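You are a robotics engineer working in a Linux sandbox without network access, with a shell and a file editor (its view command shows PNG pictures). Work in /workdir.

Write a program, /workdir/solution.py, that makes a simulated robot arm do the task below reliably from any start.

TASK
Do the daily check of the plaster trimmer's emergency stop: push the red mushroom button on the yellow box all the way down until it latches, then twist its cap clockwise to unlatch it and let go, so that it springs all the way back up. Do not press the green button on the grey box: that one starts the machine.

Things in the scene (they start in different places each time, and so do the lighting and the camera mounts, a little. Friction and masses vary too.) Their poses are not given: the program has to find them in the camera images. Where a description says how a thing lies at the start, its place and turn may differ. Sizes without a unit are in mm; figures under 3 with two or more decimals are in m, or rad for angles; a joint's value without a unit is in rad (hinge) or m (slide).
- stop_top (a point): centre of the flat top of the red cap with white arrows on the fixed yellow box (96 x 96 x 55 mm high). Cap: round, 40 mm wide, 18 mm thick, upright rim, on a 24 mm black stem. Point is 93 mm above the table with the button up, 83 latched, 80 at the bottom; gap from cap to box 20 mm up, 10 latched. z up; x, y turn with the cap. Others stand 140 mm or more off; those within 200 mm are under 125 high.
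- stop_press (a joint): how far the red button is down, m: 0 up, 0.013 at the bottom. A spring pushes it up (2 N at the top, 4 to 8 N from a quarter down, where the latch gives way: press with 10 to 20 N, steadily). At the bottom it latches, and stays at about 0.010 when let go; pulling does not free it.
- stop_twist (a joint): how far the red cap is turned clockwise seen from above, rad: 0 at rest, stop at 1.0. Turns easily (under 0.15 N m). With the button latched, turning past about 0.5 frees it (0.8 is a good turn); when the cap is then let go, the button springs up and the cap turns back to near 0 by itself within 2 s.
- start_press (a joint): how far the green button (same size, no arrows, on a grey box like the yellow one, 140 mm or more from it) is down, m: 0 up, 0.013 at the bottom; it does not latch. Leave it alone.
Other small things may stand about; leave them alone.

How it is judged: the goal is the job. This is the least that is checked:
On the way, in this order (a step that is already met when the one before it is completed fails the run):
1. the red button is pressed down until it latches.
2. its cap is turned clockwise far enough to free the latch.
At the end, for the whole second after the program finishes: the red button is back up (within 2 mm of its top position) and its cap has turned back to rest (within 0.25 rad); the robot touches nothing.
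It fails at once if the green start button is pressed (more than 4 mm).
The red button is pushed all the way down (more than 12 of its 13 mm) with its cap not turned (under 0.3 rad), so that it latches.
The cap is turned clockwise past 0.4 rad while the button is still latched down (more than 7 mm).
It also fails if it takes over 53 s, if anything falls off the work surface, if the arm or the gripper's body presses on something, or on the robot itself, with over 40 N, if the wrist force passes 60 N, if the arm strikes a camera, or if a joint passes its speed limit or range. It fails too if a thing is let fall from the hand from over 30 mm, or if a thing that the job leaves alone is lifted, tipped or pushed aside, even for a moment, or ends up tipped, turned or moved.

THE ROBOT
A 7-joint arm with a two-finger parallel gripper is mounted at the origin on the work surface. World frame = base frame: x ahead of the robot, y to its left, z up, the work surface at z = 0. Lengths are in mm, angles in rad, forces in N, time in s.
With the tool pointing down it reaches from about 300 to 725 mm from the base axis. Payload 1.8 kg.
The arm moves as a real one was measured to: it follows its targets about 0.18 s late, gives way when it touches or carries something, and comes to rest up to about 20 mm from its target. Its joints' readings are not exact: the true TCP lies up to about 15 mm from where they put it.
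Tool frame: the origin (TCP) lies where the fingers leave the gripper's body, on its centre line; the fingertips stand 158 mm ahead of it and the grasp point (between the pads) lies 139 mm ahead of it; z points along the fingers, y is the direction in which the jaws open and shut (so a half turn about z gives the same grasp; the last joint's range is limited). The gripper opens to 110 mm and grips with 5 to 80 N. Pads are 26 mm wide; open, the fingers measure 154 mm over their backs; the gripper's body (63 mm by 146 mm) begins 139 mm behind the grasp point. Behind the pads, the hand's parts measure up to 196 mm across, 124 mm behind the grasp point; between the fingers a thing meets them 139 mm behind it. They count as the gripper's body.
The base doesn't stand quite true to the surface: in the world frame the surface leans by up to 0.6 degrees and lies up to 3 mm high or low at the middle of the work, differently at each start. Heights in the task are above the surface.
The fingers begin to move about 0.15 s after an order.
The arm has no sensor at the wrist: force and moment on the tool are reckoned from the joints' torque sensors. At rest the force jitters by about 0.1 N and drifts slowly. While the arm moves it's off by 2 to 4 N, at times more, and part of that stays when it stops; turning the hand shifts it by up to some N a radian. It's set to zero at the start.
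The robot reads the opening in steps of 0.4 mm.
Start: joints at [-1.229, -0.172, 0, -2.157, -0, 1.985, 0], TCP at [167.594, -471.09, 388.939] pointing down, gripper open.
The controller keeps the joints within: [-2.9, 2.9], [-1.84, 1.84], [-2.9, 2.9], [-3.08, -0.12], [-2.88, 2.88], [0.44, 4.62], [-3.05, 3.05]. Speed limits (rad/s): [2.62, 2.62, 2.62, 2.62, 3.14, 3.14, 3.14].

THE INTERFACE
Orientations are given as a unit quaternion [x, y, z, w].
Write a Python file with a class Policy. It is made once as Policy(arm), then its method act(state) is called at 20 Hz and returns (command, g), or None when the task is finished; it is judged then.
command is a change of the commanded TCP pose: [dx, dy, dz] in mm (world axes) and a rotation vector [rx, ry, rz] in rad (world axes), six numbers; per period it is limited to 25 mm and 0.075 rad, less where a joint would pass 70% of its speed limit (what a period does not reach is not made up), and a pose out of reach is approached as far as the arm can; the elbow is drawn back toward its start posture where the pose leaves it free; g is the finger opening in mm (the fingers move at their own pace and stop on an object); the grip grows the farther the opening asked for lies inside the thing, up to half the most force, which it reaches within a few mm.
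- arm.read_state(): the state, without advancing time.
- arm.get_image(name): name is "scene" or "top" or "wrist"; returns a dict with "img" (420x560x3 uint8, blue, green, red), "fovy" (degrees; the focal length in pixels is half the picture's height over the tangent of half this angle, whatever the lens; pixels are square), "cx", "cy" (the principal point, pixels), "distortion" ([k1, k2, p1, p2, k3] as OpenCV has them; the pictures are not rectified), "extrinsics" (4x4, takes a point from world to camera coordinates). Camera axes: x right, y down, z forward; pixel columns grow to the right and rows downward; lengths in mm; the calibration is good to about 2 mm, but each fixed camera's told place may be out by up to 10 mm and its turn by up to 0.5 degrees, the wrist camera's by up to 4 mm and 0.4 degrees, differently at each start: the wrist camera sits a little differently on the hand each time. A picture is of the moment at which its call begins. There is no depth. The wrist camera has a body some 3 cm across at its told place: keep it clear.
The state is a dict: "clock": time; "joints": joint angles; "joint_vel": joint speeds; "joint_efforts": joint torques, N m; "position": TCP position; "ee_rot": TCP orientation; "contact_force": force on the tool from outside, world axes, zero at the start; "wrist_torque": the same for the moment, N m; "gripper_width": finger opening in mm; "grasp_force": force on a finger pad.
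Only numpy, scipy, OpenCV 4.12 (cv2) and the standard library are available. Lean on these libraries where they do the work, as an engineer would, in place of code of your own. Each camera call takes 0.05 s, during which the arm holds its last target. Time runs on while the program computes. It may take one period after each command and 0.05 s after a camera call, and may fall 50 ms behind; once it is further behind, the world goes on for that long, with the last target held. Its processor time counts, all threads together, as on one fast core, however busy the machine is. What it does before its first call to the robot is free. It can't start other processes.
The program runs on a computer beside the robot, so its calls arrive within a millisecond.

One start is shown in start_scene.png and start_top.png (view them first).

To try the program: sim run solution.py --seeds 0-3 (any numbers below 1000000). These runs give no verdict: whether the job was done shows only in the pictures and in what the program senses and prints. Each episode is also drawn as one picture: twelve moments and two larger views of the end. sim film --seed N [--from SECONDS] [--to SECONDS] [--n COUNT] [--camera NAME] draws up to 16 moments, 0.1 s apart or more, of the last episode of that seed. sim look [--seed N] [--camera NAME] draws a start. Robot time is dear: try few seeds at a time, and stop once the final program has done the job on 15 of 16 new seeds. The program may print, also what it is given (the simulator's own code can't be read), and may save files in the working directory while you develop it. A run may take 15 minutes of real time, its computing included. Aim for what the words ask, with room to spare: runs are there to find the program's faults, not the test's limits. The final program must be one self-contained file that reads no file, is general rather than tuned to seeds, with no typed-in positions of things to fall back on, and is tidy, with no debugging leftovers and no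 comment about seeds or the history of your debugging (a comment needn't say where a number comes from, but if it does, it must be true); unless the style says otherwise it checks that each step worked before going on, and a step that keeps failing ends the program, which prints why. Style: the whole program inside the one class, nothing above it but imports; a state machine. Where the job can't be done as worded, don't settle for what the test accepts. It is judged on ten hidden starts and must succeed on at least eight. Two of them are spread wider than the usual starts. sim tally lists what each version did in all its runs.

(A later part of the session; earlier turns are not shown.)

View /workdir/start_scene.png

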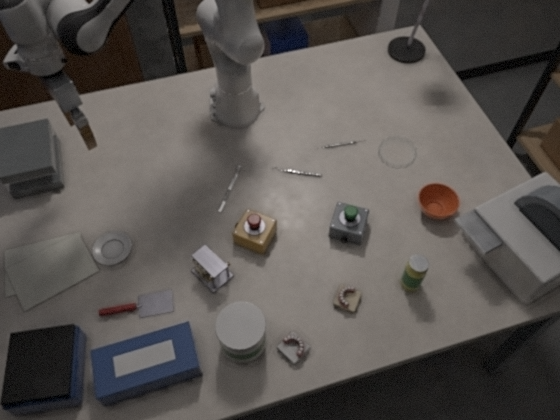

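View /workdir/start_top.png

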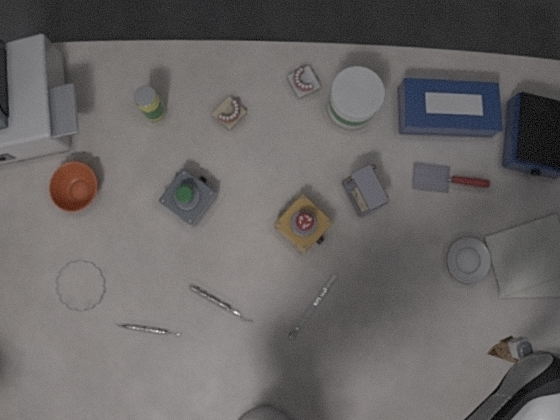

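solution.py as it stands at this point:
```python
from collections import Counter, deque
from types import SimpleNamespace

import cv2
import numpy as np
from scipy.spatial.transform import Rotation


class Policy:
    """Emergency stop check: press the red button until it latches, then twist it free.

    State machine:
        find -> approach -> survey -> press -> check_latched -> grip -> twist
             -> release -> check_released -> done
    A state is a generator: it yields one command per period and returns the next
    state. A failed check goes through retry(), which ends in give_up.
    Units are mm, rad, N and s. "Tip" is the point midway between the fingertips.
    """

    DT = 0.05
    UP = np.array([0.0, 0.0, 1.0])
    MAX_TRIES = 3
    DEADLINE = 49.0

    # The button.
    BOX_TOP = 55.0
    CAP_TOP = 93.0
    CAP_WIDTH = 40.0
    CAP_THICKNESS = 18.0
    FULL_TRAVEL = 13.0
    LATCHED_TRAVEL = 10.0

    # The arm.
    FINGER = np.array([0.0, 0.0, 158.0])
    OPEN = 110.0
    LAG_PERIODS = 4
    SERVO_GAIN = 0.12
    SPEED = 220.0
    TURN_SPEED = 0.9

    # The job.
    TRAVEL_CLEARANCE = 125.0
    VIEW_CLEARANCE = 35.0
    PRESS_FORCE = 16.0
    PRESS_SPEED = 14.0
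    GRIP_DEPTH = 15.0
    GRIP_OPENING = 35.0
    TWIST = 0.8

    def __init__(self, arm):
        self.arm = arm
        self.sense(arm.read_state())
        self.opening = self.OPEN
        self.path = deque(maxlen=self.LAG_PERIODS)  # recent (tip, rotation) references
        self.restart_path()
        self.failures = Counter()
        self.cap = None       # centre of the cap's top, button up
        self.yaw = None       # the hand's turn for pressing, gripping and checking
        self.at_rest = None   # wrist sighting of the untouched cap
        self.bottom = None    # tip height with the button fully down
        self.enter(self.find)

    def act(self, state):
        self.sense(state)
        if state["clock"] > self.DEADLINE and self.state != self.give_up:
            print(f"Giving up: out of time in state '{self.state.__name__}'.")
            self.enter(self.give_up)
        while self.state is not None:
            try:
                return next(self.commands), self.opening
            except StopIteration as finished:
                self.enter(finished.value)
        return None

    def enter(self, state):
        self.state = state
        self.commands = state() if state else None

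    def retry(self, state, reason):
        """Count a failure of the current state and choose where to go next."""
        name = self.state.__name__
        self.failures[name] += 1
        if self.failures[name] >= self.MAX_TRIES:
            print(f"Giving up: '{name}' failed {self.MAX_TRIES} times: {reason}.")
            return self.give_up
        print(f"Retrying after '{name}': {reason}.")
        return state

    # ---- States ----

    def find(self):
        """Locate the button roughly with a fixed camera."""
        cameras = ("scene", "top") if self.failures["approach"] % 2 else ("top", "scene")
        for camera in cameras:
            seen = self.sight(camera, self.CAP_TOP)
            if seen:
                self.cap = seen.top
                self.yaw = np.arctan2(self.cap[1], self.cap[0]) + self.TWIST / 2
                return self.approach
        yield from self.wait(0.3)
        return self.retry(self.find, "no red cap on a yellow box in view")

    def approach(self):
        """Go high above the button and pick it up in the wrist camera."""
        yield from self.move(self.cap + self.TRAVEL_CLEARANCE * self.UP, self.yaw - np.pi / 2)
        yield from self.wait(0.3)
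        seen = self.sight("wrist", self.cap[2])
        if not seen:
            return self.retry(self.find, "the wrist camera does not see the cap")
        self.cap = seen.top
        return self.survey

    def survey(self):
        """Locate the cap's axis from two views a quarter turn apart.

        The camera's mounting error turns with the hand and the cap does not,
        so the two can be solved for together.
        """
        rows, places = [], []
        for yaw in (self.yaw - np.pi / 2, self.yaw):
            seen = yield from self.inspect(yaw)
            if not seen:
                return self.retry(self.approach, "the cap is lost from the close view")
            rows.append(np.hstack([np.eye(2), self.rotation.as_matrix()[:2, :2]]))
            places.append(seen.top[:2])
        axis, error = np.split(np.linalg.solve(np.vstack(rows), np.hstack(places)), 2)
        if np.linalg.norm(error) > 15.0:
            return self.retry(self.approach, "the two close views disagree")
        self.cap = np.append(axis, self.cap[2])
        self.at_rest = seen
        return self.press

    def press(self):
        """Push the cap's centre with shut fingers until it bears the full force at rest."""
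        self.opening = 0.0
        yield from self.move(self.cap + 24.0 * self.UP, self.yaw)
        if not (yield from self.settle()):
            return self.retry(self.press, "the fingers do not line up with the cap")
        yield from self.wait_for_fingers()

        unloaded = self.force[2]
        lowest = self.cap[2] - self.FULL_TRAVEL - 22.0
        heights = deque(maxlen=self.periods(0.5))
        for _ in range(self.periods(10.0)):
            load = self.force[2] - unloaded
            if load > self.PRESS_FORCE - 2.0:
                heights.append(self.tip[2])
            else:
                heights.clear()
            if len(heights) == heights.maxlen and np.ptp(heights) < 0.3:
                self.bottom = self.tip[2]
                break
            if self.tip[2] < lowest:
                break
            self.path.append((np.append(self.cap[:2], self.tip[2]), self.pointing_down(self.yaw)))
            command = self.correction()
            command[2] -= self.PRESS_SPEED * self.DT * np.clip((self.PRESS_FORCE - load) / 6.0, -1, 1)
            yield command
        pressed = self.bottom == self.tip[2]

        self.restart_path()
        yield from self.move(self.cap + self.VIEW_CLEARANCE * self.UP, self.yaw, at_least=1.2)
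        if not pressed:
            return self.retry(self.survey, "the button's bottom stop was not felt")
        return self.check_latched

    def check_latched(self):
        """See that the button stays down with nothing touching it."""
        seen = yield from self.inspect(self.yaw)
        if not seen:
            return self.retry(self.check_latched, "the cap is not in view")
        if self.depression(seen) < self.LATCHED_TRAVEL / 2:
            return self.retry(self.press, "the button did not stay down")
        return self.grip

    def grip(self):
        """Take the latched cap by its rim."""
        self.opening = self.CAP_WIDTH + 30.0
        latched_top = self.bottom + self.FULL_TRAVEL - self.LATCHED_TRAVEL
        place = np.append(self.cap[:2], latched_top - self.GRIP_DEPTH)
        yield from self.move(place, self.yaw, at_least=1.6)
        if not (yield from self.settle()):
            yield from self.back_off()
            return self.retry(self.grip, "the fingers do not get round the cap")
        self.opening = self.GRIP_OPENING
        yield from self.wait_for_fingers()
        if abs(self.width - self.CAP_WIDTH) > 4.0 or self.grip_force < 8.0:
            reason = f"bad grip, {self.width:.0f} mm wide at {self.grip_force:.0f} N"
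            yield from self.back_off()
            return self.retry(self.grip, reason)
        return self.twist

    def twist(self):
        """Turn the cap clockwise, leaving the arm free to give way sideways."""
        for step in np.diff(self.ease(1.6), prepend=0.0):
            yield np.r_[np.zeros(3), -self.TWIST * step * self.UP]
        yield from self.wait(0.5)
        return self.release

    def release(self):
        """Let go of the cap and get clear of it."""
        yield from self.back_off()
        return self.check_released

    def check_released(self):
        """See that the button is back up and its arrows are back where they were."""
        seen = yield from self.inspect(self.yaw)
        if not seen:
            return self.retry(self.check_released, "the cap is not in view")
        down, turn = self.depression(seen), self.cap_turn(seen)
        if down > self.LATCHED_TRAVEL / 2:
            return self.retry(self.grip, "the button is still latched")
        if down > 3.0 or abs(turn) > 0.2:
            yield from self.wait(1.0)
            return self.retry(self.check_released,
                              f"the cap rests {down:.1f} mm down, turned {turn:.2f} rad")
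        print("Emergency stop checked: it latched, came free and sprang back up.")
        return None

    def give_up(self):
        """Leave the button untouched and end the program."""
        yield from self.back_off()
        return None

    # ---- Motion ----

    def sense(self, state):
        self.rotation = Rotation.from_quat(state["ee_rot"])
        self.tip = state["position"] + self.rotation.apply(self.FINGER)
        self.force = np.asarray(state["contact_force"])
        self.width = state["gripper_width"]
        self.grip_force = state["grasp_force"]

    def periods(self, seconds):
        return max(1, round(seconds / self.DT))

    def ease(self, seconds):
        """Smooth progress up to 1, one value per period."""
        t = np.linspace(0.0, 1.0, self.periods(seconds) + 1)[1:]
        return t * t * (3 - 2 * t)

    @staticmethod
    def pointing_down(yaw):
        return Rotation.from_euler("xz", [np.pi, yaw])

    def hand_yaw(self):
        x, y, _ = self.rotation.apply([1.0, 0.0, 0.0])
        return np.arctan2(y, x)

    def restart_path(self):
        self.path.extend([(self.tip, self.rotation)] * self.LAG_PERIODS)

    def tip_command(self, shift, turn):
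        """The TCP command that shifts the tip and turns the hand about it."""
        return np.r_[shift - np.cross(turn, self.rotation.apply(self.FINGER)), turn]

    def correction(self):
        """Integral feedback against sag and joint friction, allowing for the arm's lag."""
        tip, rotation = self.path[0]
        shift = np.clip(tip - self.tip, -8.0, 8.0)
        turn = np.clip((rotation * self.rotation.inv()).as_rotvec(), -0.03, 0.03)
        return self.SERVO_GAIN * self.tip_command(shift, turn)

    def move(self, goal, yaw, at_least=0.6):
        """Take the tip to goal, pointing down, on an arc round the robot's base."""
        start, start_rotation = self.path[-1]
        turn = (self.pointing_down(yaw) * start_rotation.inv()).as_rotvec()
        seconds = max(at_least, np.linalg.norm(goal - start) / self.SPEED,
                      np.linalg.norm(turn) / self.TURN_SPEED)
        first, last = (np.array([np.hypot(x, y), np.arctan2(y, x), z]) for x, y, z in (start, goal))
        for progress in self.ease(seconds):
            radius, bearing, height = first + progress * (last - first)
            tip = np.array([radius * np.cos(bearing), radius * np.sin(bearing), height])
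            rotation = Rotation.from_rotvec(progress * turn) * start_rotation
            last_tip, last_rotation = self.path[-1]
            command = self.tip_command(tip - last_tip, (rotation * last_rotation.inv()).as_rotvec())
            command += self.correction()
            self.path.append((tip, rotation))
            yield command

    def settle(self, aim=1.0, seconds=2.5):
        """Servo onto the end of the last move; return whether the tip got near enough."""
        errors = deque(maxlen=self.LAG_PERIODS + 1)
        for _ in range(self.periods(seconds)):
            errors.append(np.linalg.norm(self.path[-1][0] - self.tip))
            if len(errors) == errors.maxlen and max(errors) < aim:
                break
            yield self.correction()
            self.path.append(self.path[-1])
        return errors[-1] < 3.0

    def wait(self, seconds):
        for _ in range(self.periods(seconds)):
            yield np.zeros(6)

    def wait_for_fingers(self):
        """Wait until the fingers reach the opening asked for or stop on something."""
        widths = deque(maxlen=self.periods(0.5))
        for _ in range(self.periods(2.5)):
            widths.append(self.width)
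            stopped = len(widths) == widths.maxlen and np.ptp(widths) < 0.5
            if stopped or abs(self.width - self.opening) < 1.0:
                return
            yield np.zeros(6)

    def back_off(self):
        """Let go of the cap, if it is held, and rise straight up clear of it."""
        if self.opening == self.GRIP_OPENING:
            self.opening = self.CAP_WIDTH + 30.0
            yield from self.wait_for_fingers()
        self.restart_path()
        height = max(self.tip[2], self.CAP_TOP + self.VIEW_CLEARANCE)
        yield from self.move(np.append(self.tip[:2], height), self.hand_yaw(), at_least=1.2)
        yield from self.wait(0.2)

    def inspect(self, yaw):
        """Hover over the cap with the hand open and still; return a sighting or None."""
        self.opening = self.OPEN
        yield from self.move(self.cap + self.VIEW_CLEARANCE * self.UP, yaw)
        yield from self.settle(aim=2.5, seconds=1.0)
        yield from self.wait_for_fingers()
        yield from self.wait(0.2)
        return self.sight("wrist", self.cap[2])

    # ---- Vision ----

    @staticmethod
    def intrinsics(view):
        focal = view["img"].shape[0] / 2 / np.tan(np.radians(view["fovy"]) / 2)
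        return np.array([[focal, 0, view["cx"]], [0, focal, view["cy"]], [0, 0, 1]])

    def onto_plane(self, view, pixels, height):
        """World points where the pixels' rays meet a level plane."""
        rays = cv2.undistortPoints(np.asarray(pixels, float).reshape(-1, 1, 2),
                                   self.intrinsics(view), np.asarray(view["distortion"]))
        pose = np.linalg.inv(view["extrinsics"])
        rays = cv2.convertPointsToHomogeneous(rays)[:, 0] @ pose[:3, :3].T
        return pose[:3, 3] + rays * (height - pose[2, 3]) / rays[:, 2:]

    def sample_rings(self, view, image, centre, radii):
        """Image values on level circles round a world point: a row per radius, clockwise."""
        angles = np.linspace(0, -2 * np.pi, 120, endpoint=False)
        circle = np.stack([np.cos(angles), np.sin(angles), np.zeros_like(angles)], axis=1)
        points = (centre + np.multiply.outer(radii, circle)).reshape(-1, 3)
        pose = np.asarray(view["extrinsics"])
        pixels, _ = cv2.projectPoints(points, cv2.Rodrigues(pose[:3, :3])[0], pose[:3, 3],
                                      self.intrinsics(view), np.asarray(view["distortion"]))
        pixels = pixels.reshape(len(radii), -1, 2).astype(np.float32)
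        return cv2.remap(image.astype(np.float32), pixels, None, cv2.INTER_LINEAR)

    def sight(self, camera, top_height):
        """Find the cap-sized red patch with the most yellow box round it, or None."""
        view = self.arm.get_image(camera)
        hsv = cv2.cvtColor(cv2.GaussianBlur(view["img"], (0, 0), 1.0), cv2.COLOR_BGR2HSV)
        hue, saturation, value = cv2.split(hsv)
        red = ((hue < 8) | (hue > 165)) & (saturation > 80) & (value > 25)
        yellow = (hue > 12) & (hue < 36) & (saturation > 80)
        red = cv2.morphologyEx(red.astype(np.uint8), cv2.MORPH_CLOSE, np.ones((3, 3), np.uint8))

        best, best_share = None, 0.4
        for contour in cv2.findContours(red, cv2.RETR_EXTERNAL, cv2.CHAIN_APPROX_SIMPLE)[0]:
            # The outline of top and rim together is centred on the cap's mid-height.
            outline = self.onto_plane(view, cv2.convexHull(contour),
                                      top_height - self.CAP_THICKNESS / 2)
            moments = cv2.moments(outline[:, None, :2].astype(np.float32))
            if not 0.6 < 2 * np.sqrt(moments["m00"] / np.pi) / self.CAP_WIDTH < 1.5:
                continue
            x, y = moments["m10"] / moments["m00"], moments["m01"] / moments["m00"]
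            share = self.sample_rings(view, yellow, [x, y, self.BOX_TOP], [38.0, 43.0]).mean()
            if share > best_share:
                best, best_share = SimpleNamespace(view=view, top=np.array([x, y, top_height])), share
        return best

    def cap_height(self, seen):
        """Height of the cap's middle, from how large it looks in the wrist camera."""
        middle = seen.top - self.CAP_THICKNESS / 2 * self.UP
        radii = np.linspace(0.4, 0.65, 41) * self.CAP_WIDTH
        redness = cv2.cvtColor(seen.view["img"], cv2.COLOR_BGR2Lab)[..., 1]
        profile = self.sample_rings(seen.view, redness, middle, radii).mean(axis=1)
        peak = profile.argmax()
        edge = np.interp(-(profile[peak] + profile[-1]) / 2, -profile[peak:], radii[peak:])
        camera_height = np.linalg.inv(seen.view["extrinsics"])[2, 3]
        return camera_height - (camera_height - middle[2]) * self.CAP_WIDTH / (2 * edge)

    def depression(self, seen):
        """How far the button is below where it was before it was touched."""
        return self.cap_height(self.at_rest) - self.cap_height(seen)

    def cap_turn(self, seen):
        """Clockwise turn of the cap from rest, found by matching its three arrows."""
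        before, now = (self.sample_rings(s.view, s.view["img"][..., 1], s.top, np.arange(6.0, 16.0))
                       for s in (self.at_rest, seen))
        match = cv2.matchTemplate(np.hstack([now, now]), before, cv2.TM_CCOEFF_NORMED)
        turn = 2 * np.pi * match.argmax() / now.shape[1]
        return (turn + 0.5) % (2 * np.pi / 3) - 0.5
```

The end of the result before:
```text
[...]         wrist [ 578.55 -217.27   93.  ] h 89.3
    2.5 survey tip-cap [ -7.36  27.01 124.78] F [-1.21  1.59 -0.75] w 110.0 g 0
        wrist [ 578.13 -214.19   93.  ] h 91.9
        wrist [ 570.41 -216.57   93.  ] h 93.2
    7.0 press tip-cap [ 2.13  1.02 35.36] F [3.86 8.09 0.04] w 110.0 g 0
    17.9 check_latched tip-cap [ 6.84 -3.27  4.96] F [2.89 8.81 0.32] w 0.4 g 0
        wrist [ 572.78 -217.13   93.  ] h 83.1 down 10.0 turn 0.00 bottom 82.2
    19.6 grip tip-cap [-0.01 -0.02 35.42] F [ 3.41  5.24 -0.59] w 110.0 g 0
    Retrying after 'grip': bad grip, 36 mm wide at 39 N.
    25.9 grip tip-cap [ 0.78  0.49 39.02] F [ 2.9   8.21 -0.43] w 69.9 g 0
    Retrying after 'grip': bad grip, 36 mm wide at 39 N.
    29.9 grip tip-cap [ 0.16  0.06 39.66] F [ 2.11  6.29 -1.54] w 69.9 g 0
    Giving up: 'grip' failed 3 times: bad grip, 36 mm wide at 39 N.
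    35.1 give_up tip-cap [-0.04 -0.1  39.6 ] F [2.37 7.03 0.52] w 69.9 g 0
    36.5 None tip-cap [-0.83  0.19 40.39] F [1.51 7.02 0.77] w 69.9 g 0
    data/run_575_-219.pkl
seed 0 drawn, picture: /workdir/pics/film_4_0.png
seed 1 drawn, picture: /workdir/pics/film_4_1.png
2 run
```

```bash
cd /workdir; cat > pl.py <<'E'
import pickle,sys,numpy as np
from scipy.spatial.transform import Rotation as R
np.set_printoptions(precision=1,suppress=True,floatmode='fixed')
log,ims,cap=pickle.load(open(sys.argv[1],'rb'))
c=np.zeros(6)
for i,(st,n,tip,ref,r) in enumerate(log):
    if r is not None:c+=r[0]
    if i%4==0 and float(sys.argv[2])<st['clock']<float(sys.argv[3]):
        M=R.from_quat(st['ee_rot']).as_matrix()
        print('%.1f'%st['clock'],n,tip-cap,'cmd-pos',log[0][0]['position']+c[:3]-st['position'],'F',st['contact_force'],'tilt',M[:2,2]*1000,'yaw %.3f'%np.arctan2(M[1,0],M[0,0]),'%.1f %.0f'%(st['gripper_width'],st['grasp_force']))
E
python3 pl.py data/run_575_-219.pkl 2 26; sim film --seed 1 --from 12 --to 25 --n 12 --camera wrist
```

```text
2.0 approach [-20.4  -5.4 124.5] cmd-pos [17.0 24.3  3.1] F [ 0.3  0.4 -0.9] tilt [15.9 -2.4] yaw -1.481 110.0 0
2.2 approach [ -7.0  22.1 124.2] cmd-pos [4.3 3.0 3.6] F [ 0.9  2.3 -0.1] tilt [ 7.7 -0.5] yaw -1.495 110.0 0
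2.5 approach [ -3.7  30.9 124.6] cmd-pos [ 0.2 -5.5  3.2] F [-0.6  2.2 -0.9] tilt [2.8 0.9] yaw -1.499 110.0 0
2.8 survey [ -5.3  25.3 124.7] cmd-pos [  1.4  -5.5 -10.9] F [-1.2  1.7 -1.4] tilt [ 0.9 -2.9] yaw -1.507 110.0 0
3.0 survey [ -7.2  23.1 119.1] cmd-pos [  6.4 -14.1 -48.7] F [-2.7  1.1  1.7] tilt [-8.0 -0.1] yaw -1.512 110.0 0
3.1 survey [-4.0 13.8 86.6] cmd-pos [  6.8 -13.8 -52.1] F [-0.1  1.6  0.6] tilt [-13.2   3.9] yaw -1.521 110.0 0
3.4 survey [ 0.7  3.1 39.5] cmd-pos [  1.9  -3.1 -10.0] F [-1.5  0.2 -2.2] tilt [-16.2   9.0] yaw -1.520 110.0 0
3.5 survey [ 3.5  0.2 22.1] cmd-pos [-2.0  1.7 10.7] F [ 1.4  1.8 -2.4] tilt [-17.2  11.7] yaw -1.510 110.0 0
3.8 survey [ 7.0  0.9 25.9] cmd-pos [-6.3  0.9 10.8] F [ 0.0  1.7 -2.6] tilt [-8.5  4.0] yaw -1.501 110.0 0
4.0 survey [ 8.7  0.6 31.8] cmd-pos [-9.7  0.4  7.4] F [-0.4  1.5 -0.1] tilt [-1.7 -4.2] yaw -1.496 110.0 0
4.2 survey [ 6.5 -1.1 35.3] cmd-pos [-9.5  1.6  4.4] F [-0.7  1.7 -1.2] tilt [ -0.3 -10.3] yaw -1.494 110.0 0
4.3 survey [ 3.1 -2.1 36.0] cmd-pos [-6.8  2.2  3.6] F [-2.0  1.7 -1.4] tilt [ -3.1 -13.8] yaw -1.494 110.0 0
4.6 survey [ 1.4 -2.1 35.6] cmd-pos [-5.3  2.6  3.7] F [-1.6  0.4 -1.6] tilt [ -5.5 -15.4] yaw -1.494 110.0 0
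4.8 survey [ 1.8 -0.4 35.4] cmd-pos [-5.4  2.4  3.7] F [-0.1  1.2 -0.2] tilt [-4.1 -9.7] yaw -1.463 110.0 0
5.0 survey [ 2.4  1.8 35.3] cmd-pos [-5.4  1.8  3.7] F [-0.7 -0.9 -0.0] tilt [-1.4 -1.0] yaw -1.349 110.0 0
5.2 survey [ 2.9  3.4 35.3] cmd-pos [-5.4  0.8  3.6] F [1.5 1.9 0.8] tilt [0.6 4.6] yaw -1.154 110.0 0
5.4 survey [ 2.9  3.4 35.3] cmd-pos [-4.9  0.7  3.4] F [2.1 1.3 1.6] tilt [1.2 6.4] yaw -0.905 110.0 0
5.6 survey [ 2.7  2.7 35.5] cmd-pos [-3.9  1.8  3.1] F [-0.3  4.3 -0.3] tilt [2.4 8.5] yaw -0.632 110.0 0
5.8 survey [ 3.1  3.5 35.8] cmd-pos [-3.3  1.5  2.5] F [ 2.8  3.3 -0.4] tilt [ 3.9 11.4] yaw -0.366 110.0 0
6.0 survey [ 3.8  5.1 36.0] cmd-pos [-3.4 -0.2  1.9] F [0.3 5.2 0.2] tilt [ 4.9 13.2] yaw -0.138 110.0 0
6.2 survey [ 4.1  5.9 36.0] cmd-pos [-3.6 -1.8  1.4] F [ 0.1  7.2 -0.4] tilt [ 5.1 13.6] yaw 0.024 110.0 0
6.4 survey [ 3.9  5.4 36.0] cmd-pos [-3.6 -2.5  0.9] F [-0.3  7.4  0.1] tilt [ 4.5 11.8] yaw 0.093 110.0 0
6.6 survey [ 3.5  4.2 36.0] cmd-pos [-3.4 -2.5  0.4] F [ 2.2  7.9 -0.4] tilt [3.1 7.8] yaw 0.100 110.0 0
6.8 survey [ 2.8  2.6 35.7] cmd-pos [-2.8 -1.5  0.3] F [2.6 7.9 0.0] tilt [1.8 5.2] yaw 0.099 110.0 0
7.0 survey [ 2.2  1.2 35.4] cmd-pos [-2.5 -0.6  0.6] F [3.7 8.5 0.6] tilt [0.0 2.0] yaw 0.097 110.0 0
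7.2 press [ 1.9  0.7 35.2] cmd-pos [-2.8 -0.5 -2.1] F [2.8 7.8 0.3] tilt [-1.4 -0.7] yaw 0.097 110.0 0
7.5 press [ 1.1 -0.2 34.5] cmd-pos [-3.4 -0.3 -7.4] F [1.7 7.7 0.5] tilt [-3.6 -2.6] yaw 0.095 43.8 0
7.7 press [-2.7 -0.5 30.2] cmd-pos [-1.3  0.2 -7.4] F [3.3 6.5 0.5] tilt [-12.4  -1.9] yaw 0.086 1.1 0
7.8 press [-4.8 -0.9 24.9] cmd-pos [ 1.1  0.7 -3.1] F [3.0 7.3 1.1] tilt [-17.0  -1.9] yaw 0.079 0.4 0
8.1 press [-3.2 -1.5 22.9] cmd-pos [ 1.1  1.2 -0.8] F [3.1 6.1 1.4] tilt [-12.1  -5.2] yaw 0.075 0.4 0
8.2 press [-1.2 -1.8 23.1] cmd-pos [ 0.3  1.5 -0.5] F [2.5 7.6 1.4] tilt [-6.5 -6.8] yaw 0.073 0.4 0
8.4 press [ 0.1 -1.1 23.3] cmd-pos [-0.6  1.5 -0.3] F [2.0 6.8 0.7] tilt [-2.6 -4.5] yaw 0.070 0.4 0
8.7 press [ 0.6 -0.5 23.3] cmd-pos [-1.2  1.4 -0.0] F [1.5 6.7 1.3] tilt [-1.0 -2.2] yaw 0.067 0.4 0
8.8 press [ 0.7 -0.2 23.2] cmd-pos [-1.6  1.3  0.4] F [1.4 6.9 1.5] tilt [-0.6 -1.0] yaw 0.065 0.4 0
9.1 press [ 0.7 -0.1 23.2] cmd-pos [-2.0  1.2  0.8] F [1.3 6.9 1.2] tilt [-0.6 -0.7] yaw 0.064 0.4 0
9.2 press [ 0.7 -0.0 23.1] cmd-pos [-2.4  1.1  1.3] F [1.4 6.7 1.4] tilt [-0.7 -0.7] yaw 0.063 0.4 0
9.4 press [ 0.7 -0.0 23.1] cmd-pos [-2.8  1.1  1.7] F [1.3 6.7 1.4] tilt [-0.8 -0.9] yaw 0.063 0.4 0
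9.7 press [ 0.7 -0.0 23.1] cmd-pos [-3.2  1.0  2.2] F [1.4 6.8 1.5] tilt [-1.0 -1.0] yaw 0.062 0.4 0
9.8 press [ 0.7 -0.0 23.0] cmd-pos [-3.6  0.9  2.7] F [1.2 6.8 1.7] tilt [-1.0 -1.0] yaw 0.062 0.4 0
10.1 press [ 0.7 -0.0 23.0] cmd-pos [-4.0  1.0  3.2] F [1.3 6.7 1.4] tilt [-0.8 -0.3] yaw 0.066 0.4 0
10.2 press [ 0.6 -0.2 23.0] cmd-pos [-4.2  1.3  2.2] F [1.6 6.4 1.1] tilt [-0.7  0.2] yaw 0.070 0.4 0
10.4 press [ 0.6 -0.3 22.8] cmd-pos [-4.5  1.6 -0.2] F [2.0 6.6 1.7] tilt [-0.3  0.2] yaw 0.072 0.4 0
10.7 press [ 0.2 -0.1 21.0] cmd-pos [-4.2  1.4 -0.8] F [2.5 7.1 0.9] tilt [ 0.5 -0.2] yaw 0.072 0.4 0
10.8 press [-0.7  0.3 18.9] cmd-pos [-3.1  0.9 -0.6] F [3.5 7.0 1.0] tilt [ 0.3 -0.2] yaw 0.072 0.4 0
11.1 press [-1.2  0.4 17.5] cmd-pos [-2.1  0.5 -1.4] F [3.9 7.4 0.5] tilt [ 0.4 -0.4] yaw 0.072 0.4 0
11.2 press [-1.5  0.5 16.4] cmd-pos [-1.0  0.2 -2.7] F [3.3 6.5 0.0] tilt [ 0.9 -0.6] yaw 0.072 0.4 0
11.4 press [-1.8  0.6 15.2] cmd-pos [ 0.4 -0.3 -4.0] F [3.7 6.2 0.4] tilt [ 1.3 -0.7] yaw 0.072 0.4 0
11.7 press [-1.8  0.6 13.8] cmd-pos [ 1.4 -0.7 -4.8] F [3.7 6.1 0.2] tilt [ 1.3 -0.7] yaw 0.072 0.4 0
11.8 press [-1.4  0.5 11.2] cmd-pos [ 1.7 -0.8 -4.2] F [2.5 5.3 0.0] tilt [ 0.9 -0.3] yaw 0.072 0.4 0
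12.1 press [-1.2  0.4  8.6] cmd-pos [ 2.0 -0.9 -3.4] F [2.9 5.1 0.2] tilt [0.1 0.0] yaw 0.072 0.4 0
12.2 press [-0.8  0.3  6.7] cmd-pos [ 2.1 -0.9 -3.6] F [2.7 5.8 0.4] tilt [-0.1  0.1] yaw 0.072 0.4 0
12.4 press [-0.4  0.2  4.8] cmd-pos [ 2.0 -0.9 -3.9] F [2.0 5.8 1.5] tilt [0.1 0.1] yaw 0.072 0.4 0
12.7 press [-0.1  0.1  3.4] cmd-pos [ 1.8 -0.9 -4.6] F [1.2 7.3 4.4] tilt [0.1 0.1] yaw 0.072 0.4 1
12.8 press [-0.1  0.1  3.3] cmd-pos [ 1.8 -0.9 -7.2] F [1.0 7.4 4.4] tilt [0.1 0.1] yaw 0.072 0.4 1
13.1 press [-0.1  0.1  2.5] cmd-pos [ 1.8 -0.9 -9.0] F [0.7 7.0 5.8] tilt [-0.2  0.2] yaw 0.072 0.4 2
13.2 press [-0.0  0.1  1.8] cmd-pos [  1.7  -0.9 -10.8] F [0.6 7.5 6.3] tilt [-0.5  0.3] yaw 0.072 0.4 2
13.4 press [-0.0  0.1  0.4] cmd-pos [  1.6  -0.9 -11.8] F [0.8 7.7 7.3] tilt [-0.5  0.4] yaw 0.072 0.4 2
13.7 press [-0.0  0.1 -1.3] cmd-pos [  1.7  -0.9 -12.3] F [1.1 7.6 6.3] tilt [0.0 0.2] yaw 0.072 0.4 2
13.8 press [-0.0  0.1 -4.1] cmd-pos [  1.8  -1.0 -11.5] F [1.5 8.8 4.3] tilt [0.2 0.1] yaw 0.072 0.4 2
14.1 press [ 0.0  0.1 -7.2] cmd-pos [  1.7  -1.0 -10.1] F [0.9 8.3 4.9] tilt [-0.3  0.3] yaw 0.072 0.4 2
14.2 press [-0.0  0.1 -7.9] cmd-pos [  1.6  -1.0 -11.7] F [0.9 8.6 5.3] tilt [-0.5  0.4] yaw 0.072 0.4 2
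14.4 press [-0.0  0.1 -8.9] cmd-pos [  1.7  -1.1 -13.2] F [-0.2  8.6  4.8] tilt [0.4 0.1] yaw 0.072 0.4 3
14.7 press [  0.1   0.1 -10.0] cmd-pos [  1.8  -1.1 -14.3] F [-0.6  9.2  8.1] tilt [ 0.9 -0.1] yaw 0.072 0.4 4
14.8 press [  0.1   0.1 -10.1] cmd-pos [  1.8  -1.2 -17.1] F [-0.4  9.3  8.2] tilt [ 0.9 -0.1] yaw 0.072 0.4 4
15.1 press [  0.1   0.1 -10.2] cmd-pos [  1.9  -1.2 -19.7] F [-1.1  9.3  9.7] tilt [ 1.2 -0.2] yaw 0.072 0.4 5
15.2 press [  0.1   0.1 -10.3] cmd-pos [  2.0  -1.3 -22.3] F [-1.3  9.2 11.2] tilt [ 1.4 -0.3] yaw 0.072 0.4 6
15.4 press [  0.1   0.1 -10.5] cmd-pos [  2.1  -1.4 -24.5] F [-1.6  9.2 12.8] tilt [ 1.7 -0.4] yaw 0.072 0.4 6
15.7 press [  0.1   0.1 -10.5] cmd-pos [  2.2  -1.4 -26.3] F [-2.0  9.1 13.7] tilt [ 1.8 -0.4] yaw 0.072 0.4 7
15.8 press [  0.1   0.1 -10.6] cmd-pos [  2.3  -1.5 -27.7] F [-2.4  9.3 14.4] tilt [ 1.9 -0.5] yaw 0.072 0.4 7
16.1 press [  0.1   0.1 -10.7] cmd-pos [  2.4  -1.6 -28.8] F [-2.7  9.3 15.1] tilt [ 2.0 -0.5] yaw 0.072 0.4 8
16.2 press [  0.1   0.1 -10.7] cmd-pos [  2.5  -1.6 -29.7] F [-2.7  9.2 15.4] tilt [ 2.0 -0.6] yaw 0.072 0.4 8
16.4 press [  0.1   0.1 -10.7] cmd-pos [  2.6  -1.7 -30.5] F [-2.7  9.2 15.9] tilt [ 1.9 -0.6] yaw 0.072 0.4 8
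16.6 press [  0.1   0.1 -10.8] cmd-pos [  2.7  -1.8 -30.7] F [-2.8  9.3 16.3] tilt [ 1.9 -0.6] yaw 0.072 0.4 8
16.9 press [  0.1   0.1 -10.8] cmd-pos [  2.8  -1.8 -25.7] F [-2.9  9.2 16.5] tilt [ 1.9 -0.6] yaw 0.072 0.4 8
17.1 press [  0.1   0.1 -10.7] cmd-pos [  2.8  -1.8 -15.0] F [-2.9  9.2 16.3] tilt [ 1.9 -0.6] yaw 0.072 0.4 8
17.2 press [  0.3  -0.0 -10.2] cmd-pos [ 2.8 -1.9 -0.6] F [-3.1  9.7 10.3] tilt [ 2.7 -1.0] yaw 0.072 0.4 5
17.4 press [ 0.5 -0.1 -9.4] cmd-pos [ 2.7 -1.9 13.1] F [-2.0  9.4  4.5] tilt [ 3.6 -1.4] yaw 0.072 0.4 3
17.6 press [ 3.1 -1.2 -3.1] cmd-pos [ 0.6 -1.0 18.0] F [ 1.1  7.0 -0.8] tilt [ 8.0 -3.4] yaw 0.072 0.4 0
17.9 check_latched [ 6.8 -3.3  5.0] cmd-pos [-4.5  1.6 15.8] F [2.9 8.8 0.3] tilt [12.1 -5.4] yaw 0.071 0.4 0
18.1 check_latched [ 5.3 -2.8 12.1] cmd-pos [-6.0  2.5 12.5] F [ 1.7  7.4 -0.6] tilt [ 7.5 -4.0] yaw 0.072 9.4 0
18.2 check_latched [ 2.7 -1.5 16.5] cmd-pos [-5.5  2.2 11.9] F [2.8 5.7 0.4] tilt [ 2.5 -2.3] yaw 0.072 87.3 0
18.4 check_latched [ 0.9 -0.6 20.0] cmd-pos [-4.9  1.8 12.3] F [1.1 5.8 0.3] tilt [-0.3 -1.3] yaw 0.072 109.6 0
18.6 check_latched [-0.2 -0.1 23.6] cmd-pos [-4.0  1.4 12.6] F [ 2.5  6.3 -0.1] tilt [-1.0 -0.6] yaw 0.072 110.0 0
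18.9 check_latched [-0.8  0.3 27.3] cmd-pos [-3.1  1.0 12.6] F [ 3.1  5.7 -0.5] tilt [-0.8 -0.3] yaw 0.072 110.0 0
19.1 check_latched [-0.8  0.3 31.2] cmd-pos [-2.8  0.8 11.2] F [ 2.8  4.9 -0.8] tilt [-0.3 -0.2] yaw 0.072 110.0 0
19.2 check_latched [-0.3  0.1 34.3] cmd-pos [-2.9  0.9  9.0] F [2.5 5.4 0.2] tilt [ 0.3 -0.3] yaw 0.072 110.0 0
19.4 check_latched [-0.0 -0.0 35.4] cmd-pos [-3.1  1.0  8.0] F [ 3.4  5.3 -0.6] tilt [ 0.5 -0.2] yaw 0.072 110.0 0
19.7 grip [-0.1 -0.0 35.4] cmd-pos [-3.0  1.0  6.3] F [ 3.2  5.2 -0.5] tilt [ 0.4 -0.2] yaw 0.072 110.0 0
19.9 grip [-0.1 -0.0 35.4] cmd-pos [-3.0  1.0  0.2] F [ 3.1  5.2 -0.6] tilt [ 0.4 -0.1] yaw 0.072 74.8 0
20.1 grip [-0.1  0.0 35.2] cmd-pos [ -2.9   1.0 -10.7] F [ 3.1  5.3 -0.5] tilt [0.1 0.1] yaw 0.072 69.9 0
20.3 grip [-3.3  1.3 29.1] cmd-pos [ -0.9   0.2 -18.8] F [ 2.5  6.2 -0.8] tilt [-10.0   4.3] yaw 0.072 69.9 0
20.5 grip [-5.9  2.5 15.5] cmd-pos [  1.6  -0.8 -19.5] F [2.6 6.1 0.3] tilt [-19.3   8.2] yaw 0.073 69.9 0
20.7 grip [-3.4  1.7 -0.4] cmd-pos [  1.1  -0.8 -15.0] F [1.7 5.7 2.3] tilt [-12.7   6.3] yaw 0.073 69.9 0
20.9 grip [ -1.2   1.0 -13.4] cmd-pos [ 0.3 -0.6 -8.9] F [ 2.3  6.1 -1.3] tilt [-6.2  4.3] yaw 0.073 69.9 0
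21.1 grip [ -0.2   0.5 -21.1] cmd-pos [-0.2 -0.4 -3.8] F [ 2.9  5.6 -0.0] tilt [-2.2  3.0] yaw 0.072 69.9 0
21.3 grip [  0.2   0.4 -24.0] cmd-pos [-0.4 -0.4 -0.3] F [ 3.3  6.7 -0.3] tilt [-0.4  2.2] yaw 0.072 69.9 0
21.5 grip [  0.5   0.2 -24.0] cmd-pos [-0.7 -0.3  0.3] F [2.8 6.7 0.3] tilt [0.5 1.7] yaw 0.072 69.9 0
21.7 grip [  0.5   0.2 -24.0] cmd-pos [-0.9 -0.3  0.8] F [3.0 6.7 0.4] tilt [0.6 1.6] yaw 0.072 69.9 0
21.9 grip [  0.5   0.2 -24.0] cmd-pos [-1.1 -0.3  1.4] F [3.0 6.8 0.5] tilt [0.5 1.5] yaw 0.072 69.9 0
22.1 grip [  0.5   0.2 -24.0] cmd-pos [-1.3 -0.3  2.0] F [3.0 6.7 0.2] tilt [0.5 1.4] yaw 0.072 69.9 0
22.3 grip [  0.5   0.1 -24.0] cmd-pos [-1.5 -0.2  2.6] F [3.0 6.6 0.3] tilt [0.5 1.3] yaw 0.072 69.9 0
22.5 grip [  0.5   0.1 -24.0] cmd-pos [-1.6 -0.2  3.1] F [3.0 6.7 0.4] tilt [0.4 1.2] yaw 0.072 69.9 0
22.7 grip [  0.5   0.1 -24.0] cmd-pos [-1.8 -0.1  3.7] F [2.9 6.7 0.4] tilt [0.4 1.1] yaw 0.072 69.9 0
22.9 grip [  0.4   0.1 -24.0] cmd-pos [-2.0 -0.1  4.3] F [3.1 6.8 0.5] tilt [0.4 1.0] yaw 0.072 69.9 0
23.1 grip [  0.4   0.1 -24.0] cmd-pos [-2.2 -0.1  4.9] F [2.9 7.0 0.6] tilt [0.3 0.9] yaw 0.072 69.9 0
23.3 grip [  0.4   0.1 -24.0] cmd-pos [-2.4 -0.0  5.5] F [3.0 7.0 0.7] tilt [0.3 0.9] yaw 0.072 69.9 0
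23.5 grip [  0.4   0.0 -24.0] cmd-pos [-2.6  0.0  6.0] F [3.0 7.0 0.7] tilt [0.3 0.8] yaw 0.072 69.9 0
23.7 grip [  0.5   0.0 -23.9] cmd-pos [-2.7  0.1  6.4] F [3.3 7.0 0.5] tilt [0.4 0.7] yaw 0.072 69.9 0
23.9 grip [  0.6  -0.1 -23.4] cmd-pos [-2.8  0.1  5.9] F [3.4 6.7 0.3] tilt [1.1 0.4] yaw 0.072 60.9 0
24.1 grip [  0.9   1.2 -23.3] cmd-pos [-3.0 -1.0  5.8] F [ 0.2  8.0 -0.1] tilt [1.4 1.4] yaw 0.073 35.9 39
24.3 grip [  1.0   1.3 -23.3] cmd-pos [-3.0 -1.1  5.8] F [ 2.3  6.3 -0.5] tilt [1.5 1.3] yaw 0.073 45.4 0
24.5 grip [  0.8   0.7 -23.1] cmd-pos [-2.9 -0.6  5.9] F [ 1.8  6.9 -0.9] tilt [1.7 0.9] yaw 0.072 69.6 0
24.7 grip [  0.8   0.6 -23.0] cmd-pos [-2.8 -0.4 12.0] F [ 2.0  7.1 -0.9] tilt [1.8 0.8] yaw 0.072 69.9 0
24.9 grip [  2.1   0.1 -19.8] cmd-pos [-3.4 -0.1 21.6] F [ 2.8  6.4 -0.6] tilt [ 6.7 -1.1] yaw 0.072 69.9 0
25.1 grip [ 5.2 -1.2 -9.6] cmd-pos [-4.9  0.7 28.0] F [ 3.9  7.9 -0.8] tilt [19.7 -6.3] yaw 0.072 69.9 0
25.3 grip [ 3.3 -0.6  6.5] cmd-pos [-3.9  0.5 27.3] F [ 3.1  7.5 -0.1] tilt [15.8 -5.2] yaw 0.072 69.9 0
25.5 grip [ 1.4 -0.0 24.4] cmd-pos [-2.8  0.4 19.0] F [ 2.5  7.6 -0.8] tilt [ 8.9 -3.0] yaw 0.072 69.9 0
25.7 grip [ 0.8  0.3 36.3] cmd-pos [-2.4  0.4  8.5] F [ 4.3  8.6 -0.2] tilt [ 5.0 -1.8] yaw 0.072 69.9 0
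25.9 grip [ 0.8  0.5 39.0] cmd-pos [-2.7  0.3  4.9] F [ 2.9  8.2 -0.4] tilt [ 3.4 -1.2] yaw 0.072 69.9 0
picture: /workdir/pics/part_0_1.png
```

View /workdir/pics/part_0_1.png

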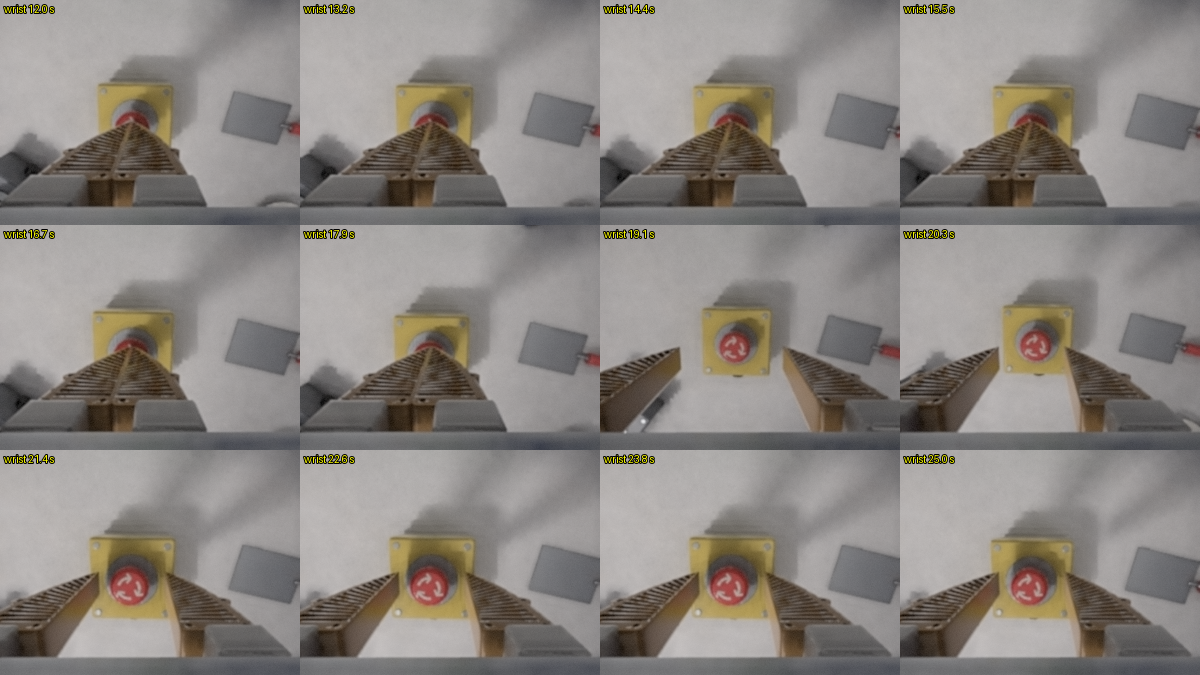

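```bash
cd /workdir; cat > ed.py <<'E'
s=open('solution.py').read()
def rep(a,b,n=1):
    global s
    assert s.count(a)==n,(a,s.count(a)); s=s.replace(a,b)
a=s.index('    def press(self):');b=s.index('    def check_latched')
s=s[:a]+'''    def press(self):
        """Push the cap's centre with shut fingers until it bears the full force at rest."""
        self.opening = 0.0
        yield from self.move(self.cap + self.VIEW_CLEARANCE * self.UP, self.yaw)
        if not (yield from self.settle()):
            return self.retry(self.press, "the fingers do not line up with the cap")
        yield from self.wait_for_fingers()

        unloaded, commanded = self.force[2], self.tip[2]
        lowest = self.CAP_TOP - self.FULL_TRAVEL - self.HEIGHT_DOUBT
        loaded_heights = deque(maxlen=self.periods(0.5))
        self.bottom = None
        for _ in range(self.periods(10.0)):
            missing = self.PRESS_FORCE - (self.force[2] - unloaded)
            if missing < 2.0:
                loaded_heights.append(self.tip[2])
            else:
                loaded_heights.clear()
            if self.steady(loaded_heights, 0.3):
                self.bottom = self.tip[2]
                break
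            if self.tip[2] < lowest:
                break
            # Position feedback sideways, force feedback downward.
            self.path.extend([(np.append(self.cap[:2], self.tip[2]),
                               self.pointing_down(self.yaw))] * self.LAG_PERIODS)
            command = self.correction()
            command[2] = -self.PRESS_SPEED * self.DT * np.clip(missing / 6.0, -1.0, 1.0)
            commanded += command[2]
            yield command

        # The arm gave way like a spring: take back the surplus before moving on.
        surplus = self.tip[2] - commanded
        yield from self.glide(np.r_[surplus * self.UP, np.zeros(3)], 0.8)
        self.restart_path()
        yield from self.move(self.cap + self.VIEW_CLEARANCE * self.UP, self.yaw)
        if self.bottom is None:
            return self.retry(self.press, "the button's bottom stop was not felt")
        return self.check_latched

'''+s[b:]
rep("VIEW_CLEARANCE = 35.0","VIEW_CLEARANCE = 32.0\n    HEIGHT_DOUBT = 22.0")
rep("PRESS_SPEED = 14.0","PRESS_SPEED = 16.0")
rep("    GRIP_OPENING = 35.0","    STRADDLE_OPENING = 76.0\n    GRIP_OPENING = 35.0")
rep("self.CAP_WIDTH + 30.0","self.STRADDLE_OPENING",2)
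rep("    SPEED = 220.0\n","    SPEED = 220.0\n    ACCELERATION = 200.0\n")
rep("abs(self.width - self.CAP_WIDTH) > 4.0 or self.grip_force < 8.0","self.width > self.CAP_WIDTH + 2.0 or self.grip_force < 12.0")
rep('''        for step in np.diff(self.ease(1.6), prepend=0.0):
            yield np.r_[np.zeros(3), -self.TWIST * step * self.UP]
        yield from self.wait(0.5)
''','''        before = self.rotation
        yield from self.glide(np.r_[np.zeros(3), -self.TWIST * self.UP], 1.6)
        yield from self.wait(0.5)
        turned = -(self.rotation * before.inv()).as_rotvec()[2]
        if turned < self.TWIST - 0.2:
            yield from self.back_off()
            return self.retry(self.check_released, f"the hand turned only {turned:.2f} rad")
''')
rep("def move(self, goal, yaw, at_least=0.6)","def move(self, goal, yaw)")
rep(", at_least=1.6","");rep(", at_least=1.2","")
rep('''        seconds = max(at_least, np.linalg.norm(goal - start) / self.SPEED,
''','''        distance = np.linalg.norm(goal - start)
        seconds = max(0.3, distance / self.SPEED, np.sqrt(6 * distance / self.ACCELERATION),
''')
rep("aim=1.0, seconds=2.5","aim=1.5, seconds=2.5")
rep('''    def wait(self, seconds):''','''    def glide(self, change, seconds):
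        """Spread a change of the commanded pose smoothly over a time, without feedback."""
        for step in np.diff(self.ease(seconds), prepend=0.0):
            yield step * change

    def wait(self, seconds):''')
rep('''            stopped = len(widths) == widths.maxlen and np.ptp(widths) < 0.5
            if stopped or''','''            if self.steady(widths, 0.5) or''')
rep('''    @staticmethod
    def pointing_down''','''    @staticmethod
    def steady(window, spread):
        return len(window) == window.maxlen and np.ptp(window) < spread

    @staticmethod
    def pointing_down''')
rep('"""Height of the cap\'s middle, from how large it looks in the wrist camera."""','"""The cap\'s height from how large it looks; only differences are accurate."""')
rep('"""Leave the button untouched and end the program."""','"""Get clear of the button and end the program."""')
open('solution.py','w').write(s)
E
python3 ed.py; cat solution.py dbgtail.py > dbg.py; sim run dbg.py --seeds 1-3
```

```text
seed 1: ran (30.4 s, 0.05 s of it while the program computed)
  peaks (forces smoothed over 0.04 s; joint_speed as a share of its limit): {'wrist_N': 15.11, 'joint_speed': 0.44}
  printed:
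    0.0 find tip-cap None F [0. 0. 0.] w 110.4 g 0
        top [ 566.5  -192.77   93.  ]
    0.0 approach tip-cap [-399.15 -277.64  133.05] F [0. 0. 0.] w 110.4 g 0
        wrist [ 578.64 -217.16   93.  ] h 89.4
    4.2 survey tip-cap [-10.91  24.77 124.78] F [-1.04  1.63 -0.9 ] w 110.0 g 0
        wrist [ 578.06 -214.09   93.  ] h 92.6
        wrist [ 570.58 -216.54   93.  ] h 93.9
    9.1 press tip-cap [ 3.62  0.88 31.32] F [1.46 7.38 0.55] w 110.0 g 0
    18.4 check_latched tip-cap [ 0.57 -0.81 32.5 ] F [1.74 6.78 0.83] w 0.4 g 0
        wrist [ 572.71 -217.14   93.  ] h 83.2 down 10.7 turn 0.00 bottom 82.3
    19.9 grip tip-cap [-1.69  0.65 31.68] F [ 1.93  5.24 -0.3 ] w 110.0 g 0
    23.4 twist tip-cap [  1.73   1.22 -22.53] F [-0.51  8.54  1.44] w 35.9 g 40
    25.6 release tip-cap [  1.54   0.16 -19.25] F [-0.15  6.83  3.37] w 35.9 g 40
    27.5 check_released tip-cap [ 0.97 -1.59 35.31] F [ 1.9   3.16 -2.13] w 76.0 g 0
        wrist [ 570.5  -216.45   93.  ] h 93.3 down 0.6 turn 0.00 bottom 82.3
    Emergency stop checked: it latched, came free and sprang back up.
    29.1 None tip-cap [-0.51  0.78 32.48] F [ 3.21  7.71 -1.29] w 110.0 g 0
    data/run_575_-218.pkl
seed 2: ran (31.66 s, 0.06 s of it while the program computed)
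  peaks (forces smoothed over 0.04 s; joint_speed as a share of its limit): {'wrist_N': 14.34, 'joint_speed': 0.46}
  printed:
    0.0 find tip-cap None F [0. 0. 0.] w 110.4 g 0
        top [485.89 222.28  93.  ]
    0.0 approach tip-cap [-318.53 -692.69  133.05] F [0. 0. 0.] w 110.4 g 0
        wrist [481.82 215.14  93.  ] h 88.6
    5.2 survey tip-cap [  3.59   8.5  125.  ] F [ 1.76 -0.52 -0.13] w 110.0 g 0
        wrist [480.32 218.35  93.  ] h 90.9
        wrist [482.26 210.52  93.  ] h 91.9
    10.3 press tip-cap [-3.25  0.18 31.32] F [-1.91  1.1  -1.07] w 110.0 g 0
    18.7 check_latched tip-cap [ 2.44  0.74 30.75] F [-0.82  1.24 -0.09] w 0.4 g 0
        wrist [483.97 211.77  93.  ] h 81.5 down 10.4 turn 0.00 bottom 83.3
    20.1 grip tip-cap [-1.62 -1.2  31.71] F [-1.7   2.86 -1.44] w 110.0 g 0
    24.8 twist tip-cap [  0.5    2.15 -21.45] F [-2.4   1.25  1.3 ] w 36.3 g 40
    26.9 release tip-cap [  1.    1.4 -18.5] F [-3.83 -2.12  1.86] w 36.3 g 40
    28.8 check_released tip-cap [ 0.57  1.11 35.41] F [1.7  0.03 0.19] w 76.0 g 0
        wrist [482.2  210.54  93.  ] h 92.1 down -0.3 turn 0.05 bottom 83.3
    Emergency stop checked: it latched, came free and sprang back up.
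    30.3 None tip-cap [-0.8   0.49 32.04] F [-2.11  1.54  0.02] w 110.0 g 0
    data/run_485_215.pkl
seed 3: ran (28.9 s, 0.05 s of it while the program computed)
  peaks (forces smoothed over 0.04 s; joint_speed as a share of its limit): {'wrist_N': 16.03, 'joint_speed': 0.44}
  printed:
    0.0 find tip-cap None F [0. 0. 0.] w 110.4 g 0
        top [ 577.42 -311.18   93.  ]
    0.0 approach tip-cap [-410.05 -159.22  133.06] F [0. 0. 0.] w 110.4 g 0
        wrist [ 576.58 -316.8    93.  ] h 87.0
    4.0 survey tip-cap [  2.57   4.26 124.81] F [-0.1  -0.09 -2.39] w 110.0 g 0
        wrist [ 577.1  -314.07   93.  ] h 90.0
        wrist [ 573.95 -316.6    93.  ] h 89.7
    8.3 press tip-cap [ 0.72  0.03 31.5 ] F [-2.01 -1.12 -2.05] w 110.0 g 0
    16.9 check_latched tip-cap [ 0.88 -1.16 33.15] F [-2.89  0.56 -1.62] w 0.4 g 0
        wrist [ 575.9  -317.45   93.  ] h 80.2 down 9.5 turn 0.00 bottom 80.2
    18.4 grip tip-cap [-1.64  0.86 31.7 ] F [ 0.12 -1.19 -0.15] w 110.0 g 0
    21.9 twist tip-cap [  1.88   1.09 -24.64] F [-4.61  1.21  0.64] w 35.9 g 40
    24.1 release tip-cap [  1.46   0.19 -21.16] F [-4.33  3.09  1.24] w 35.9 g 40
    26.0 check_released tip-cap [ 1.61  0.16 35.3 ] F [-0.1  -0.69 -2.43] w 76.0 g 0
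        wrist [ 573.81 -316.47   93.  ] h 89.6 down 0.1 turn 0.00 bottom 80.2
    Emergency stop checked: it latched, came free and sprang back up.
    27.6 None tip-cap [-1.43  0.9  32.45] F [-2.68 -1.55 -2.86] w 110.0 g 0
    data/run_576_-316.pkl
seed 1 drawn, picture: /workdir/pics/film_7_1.png
seed 2 drawn, picture: /workdir/pics/film_7_2.png
seed 3 drawn, picture: /workdir/pics/film_7_3.png
3 run
```

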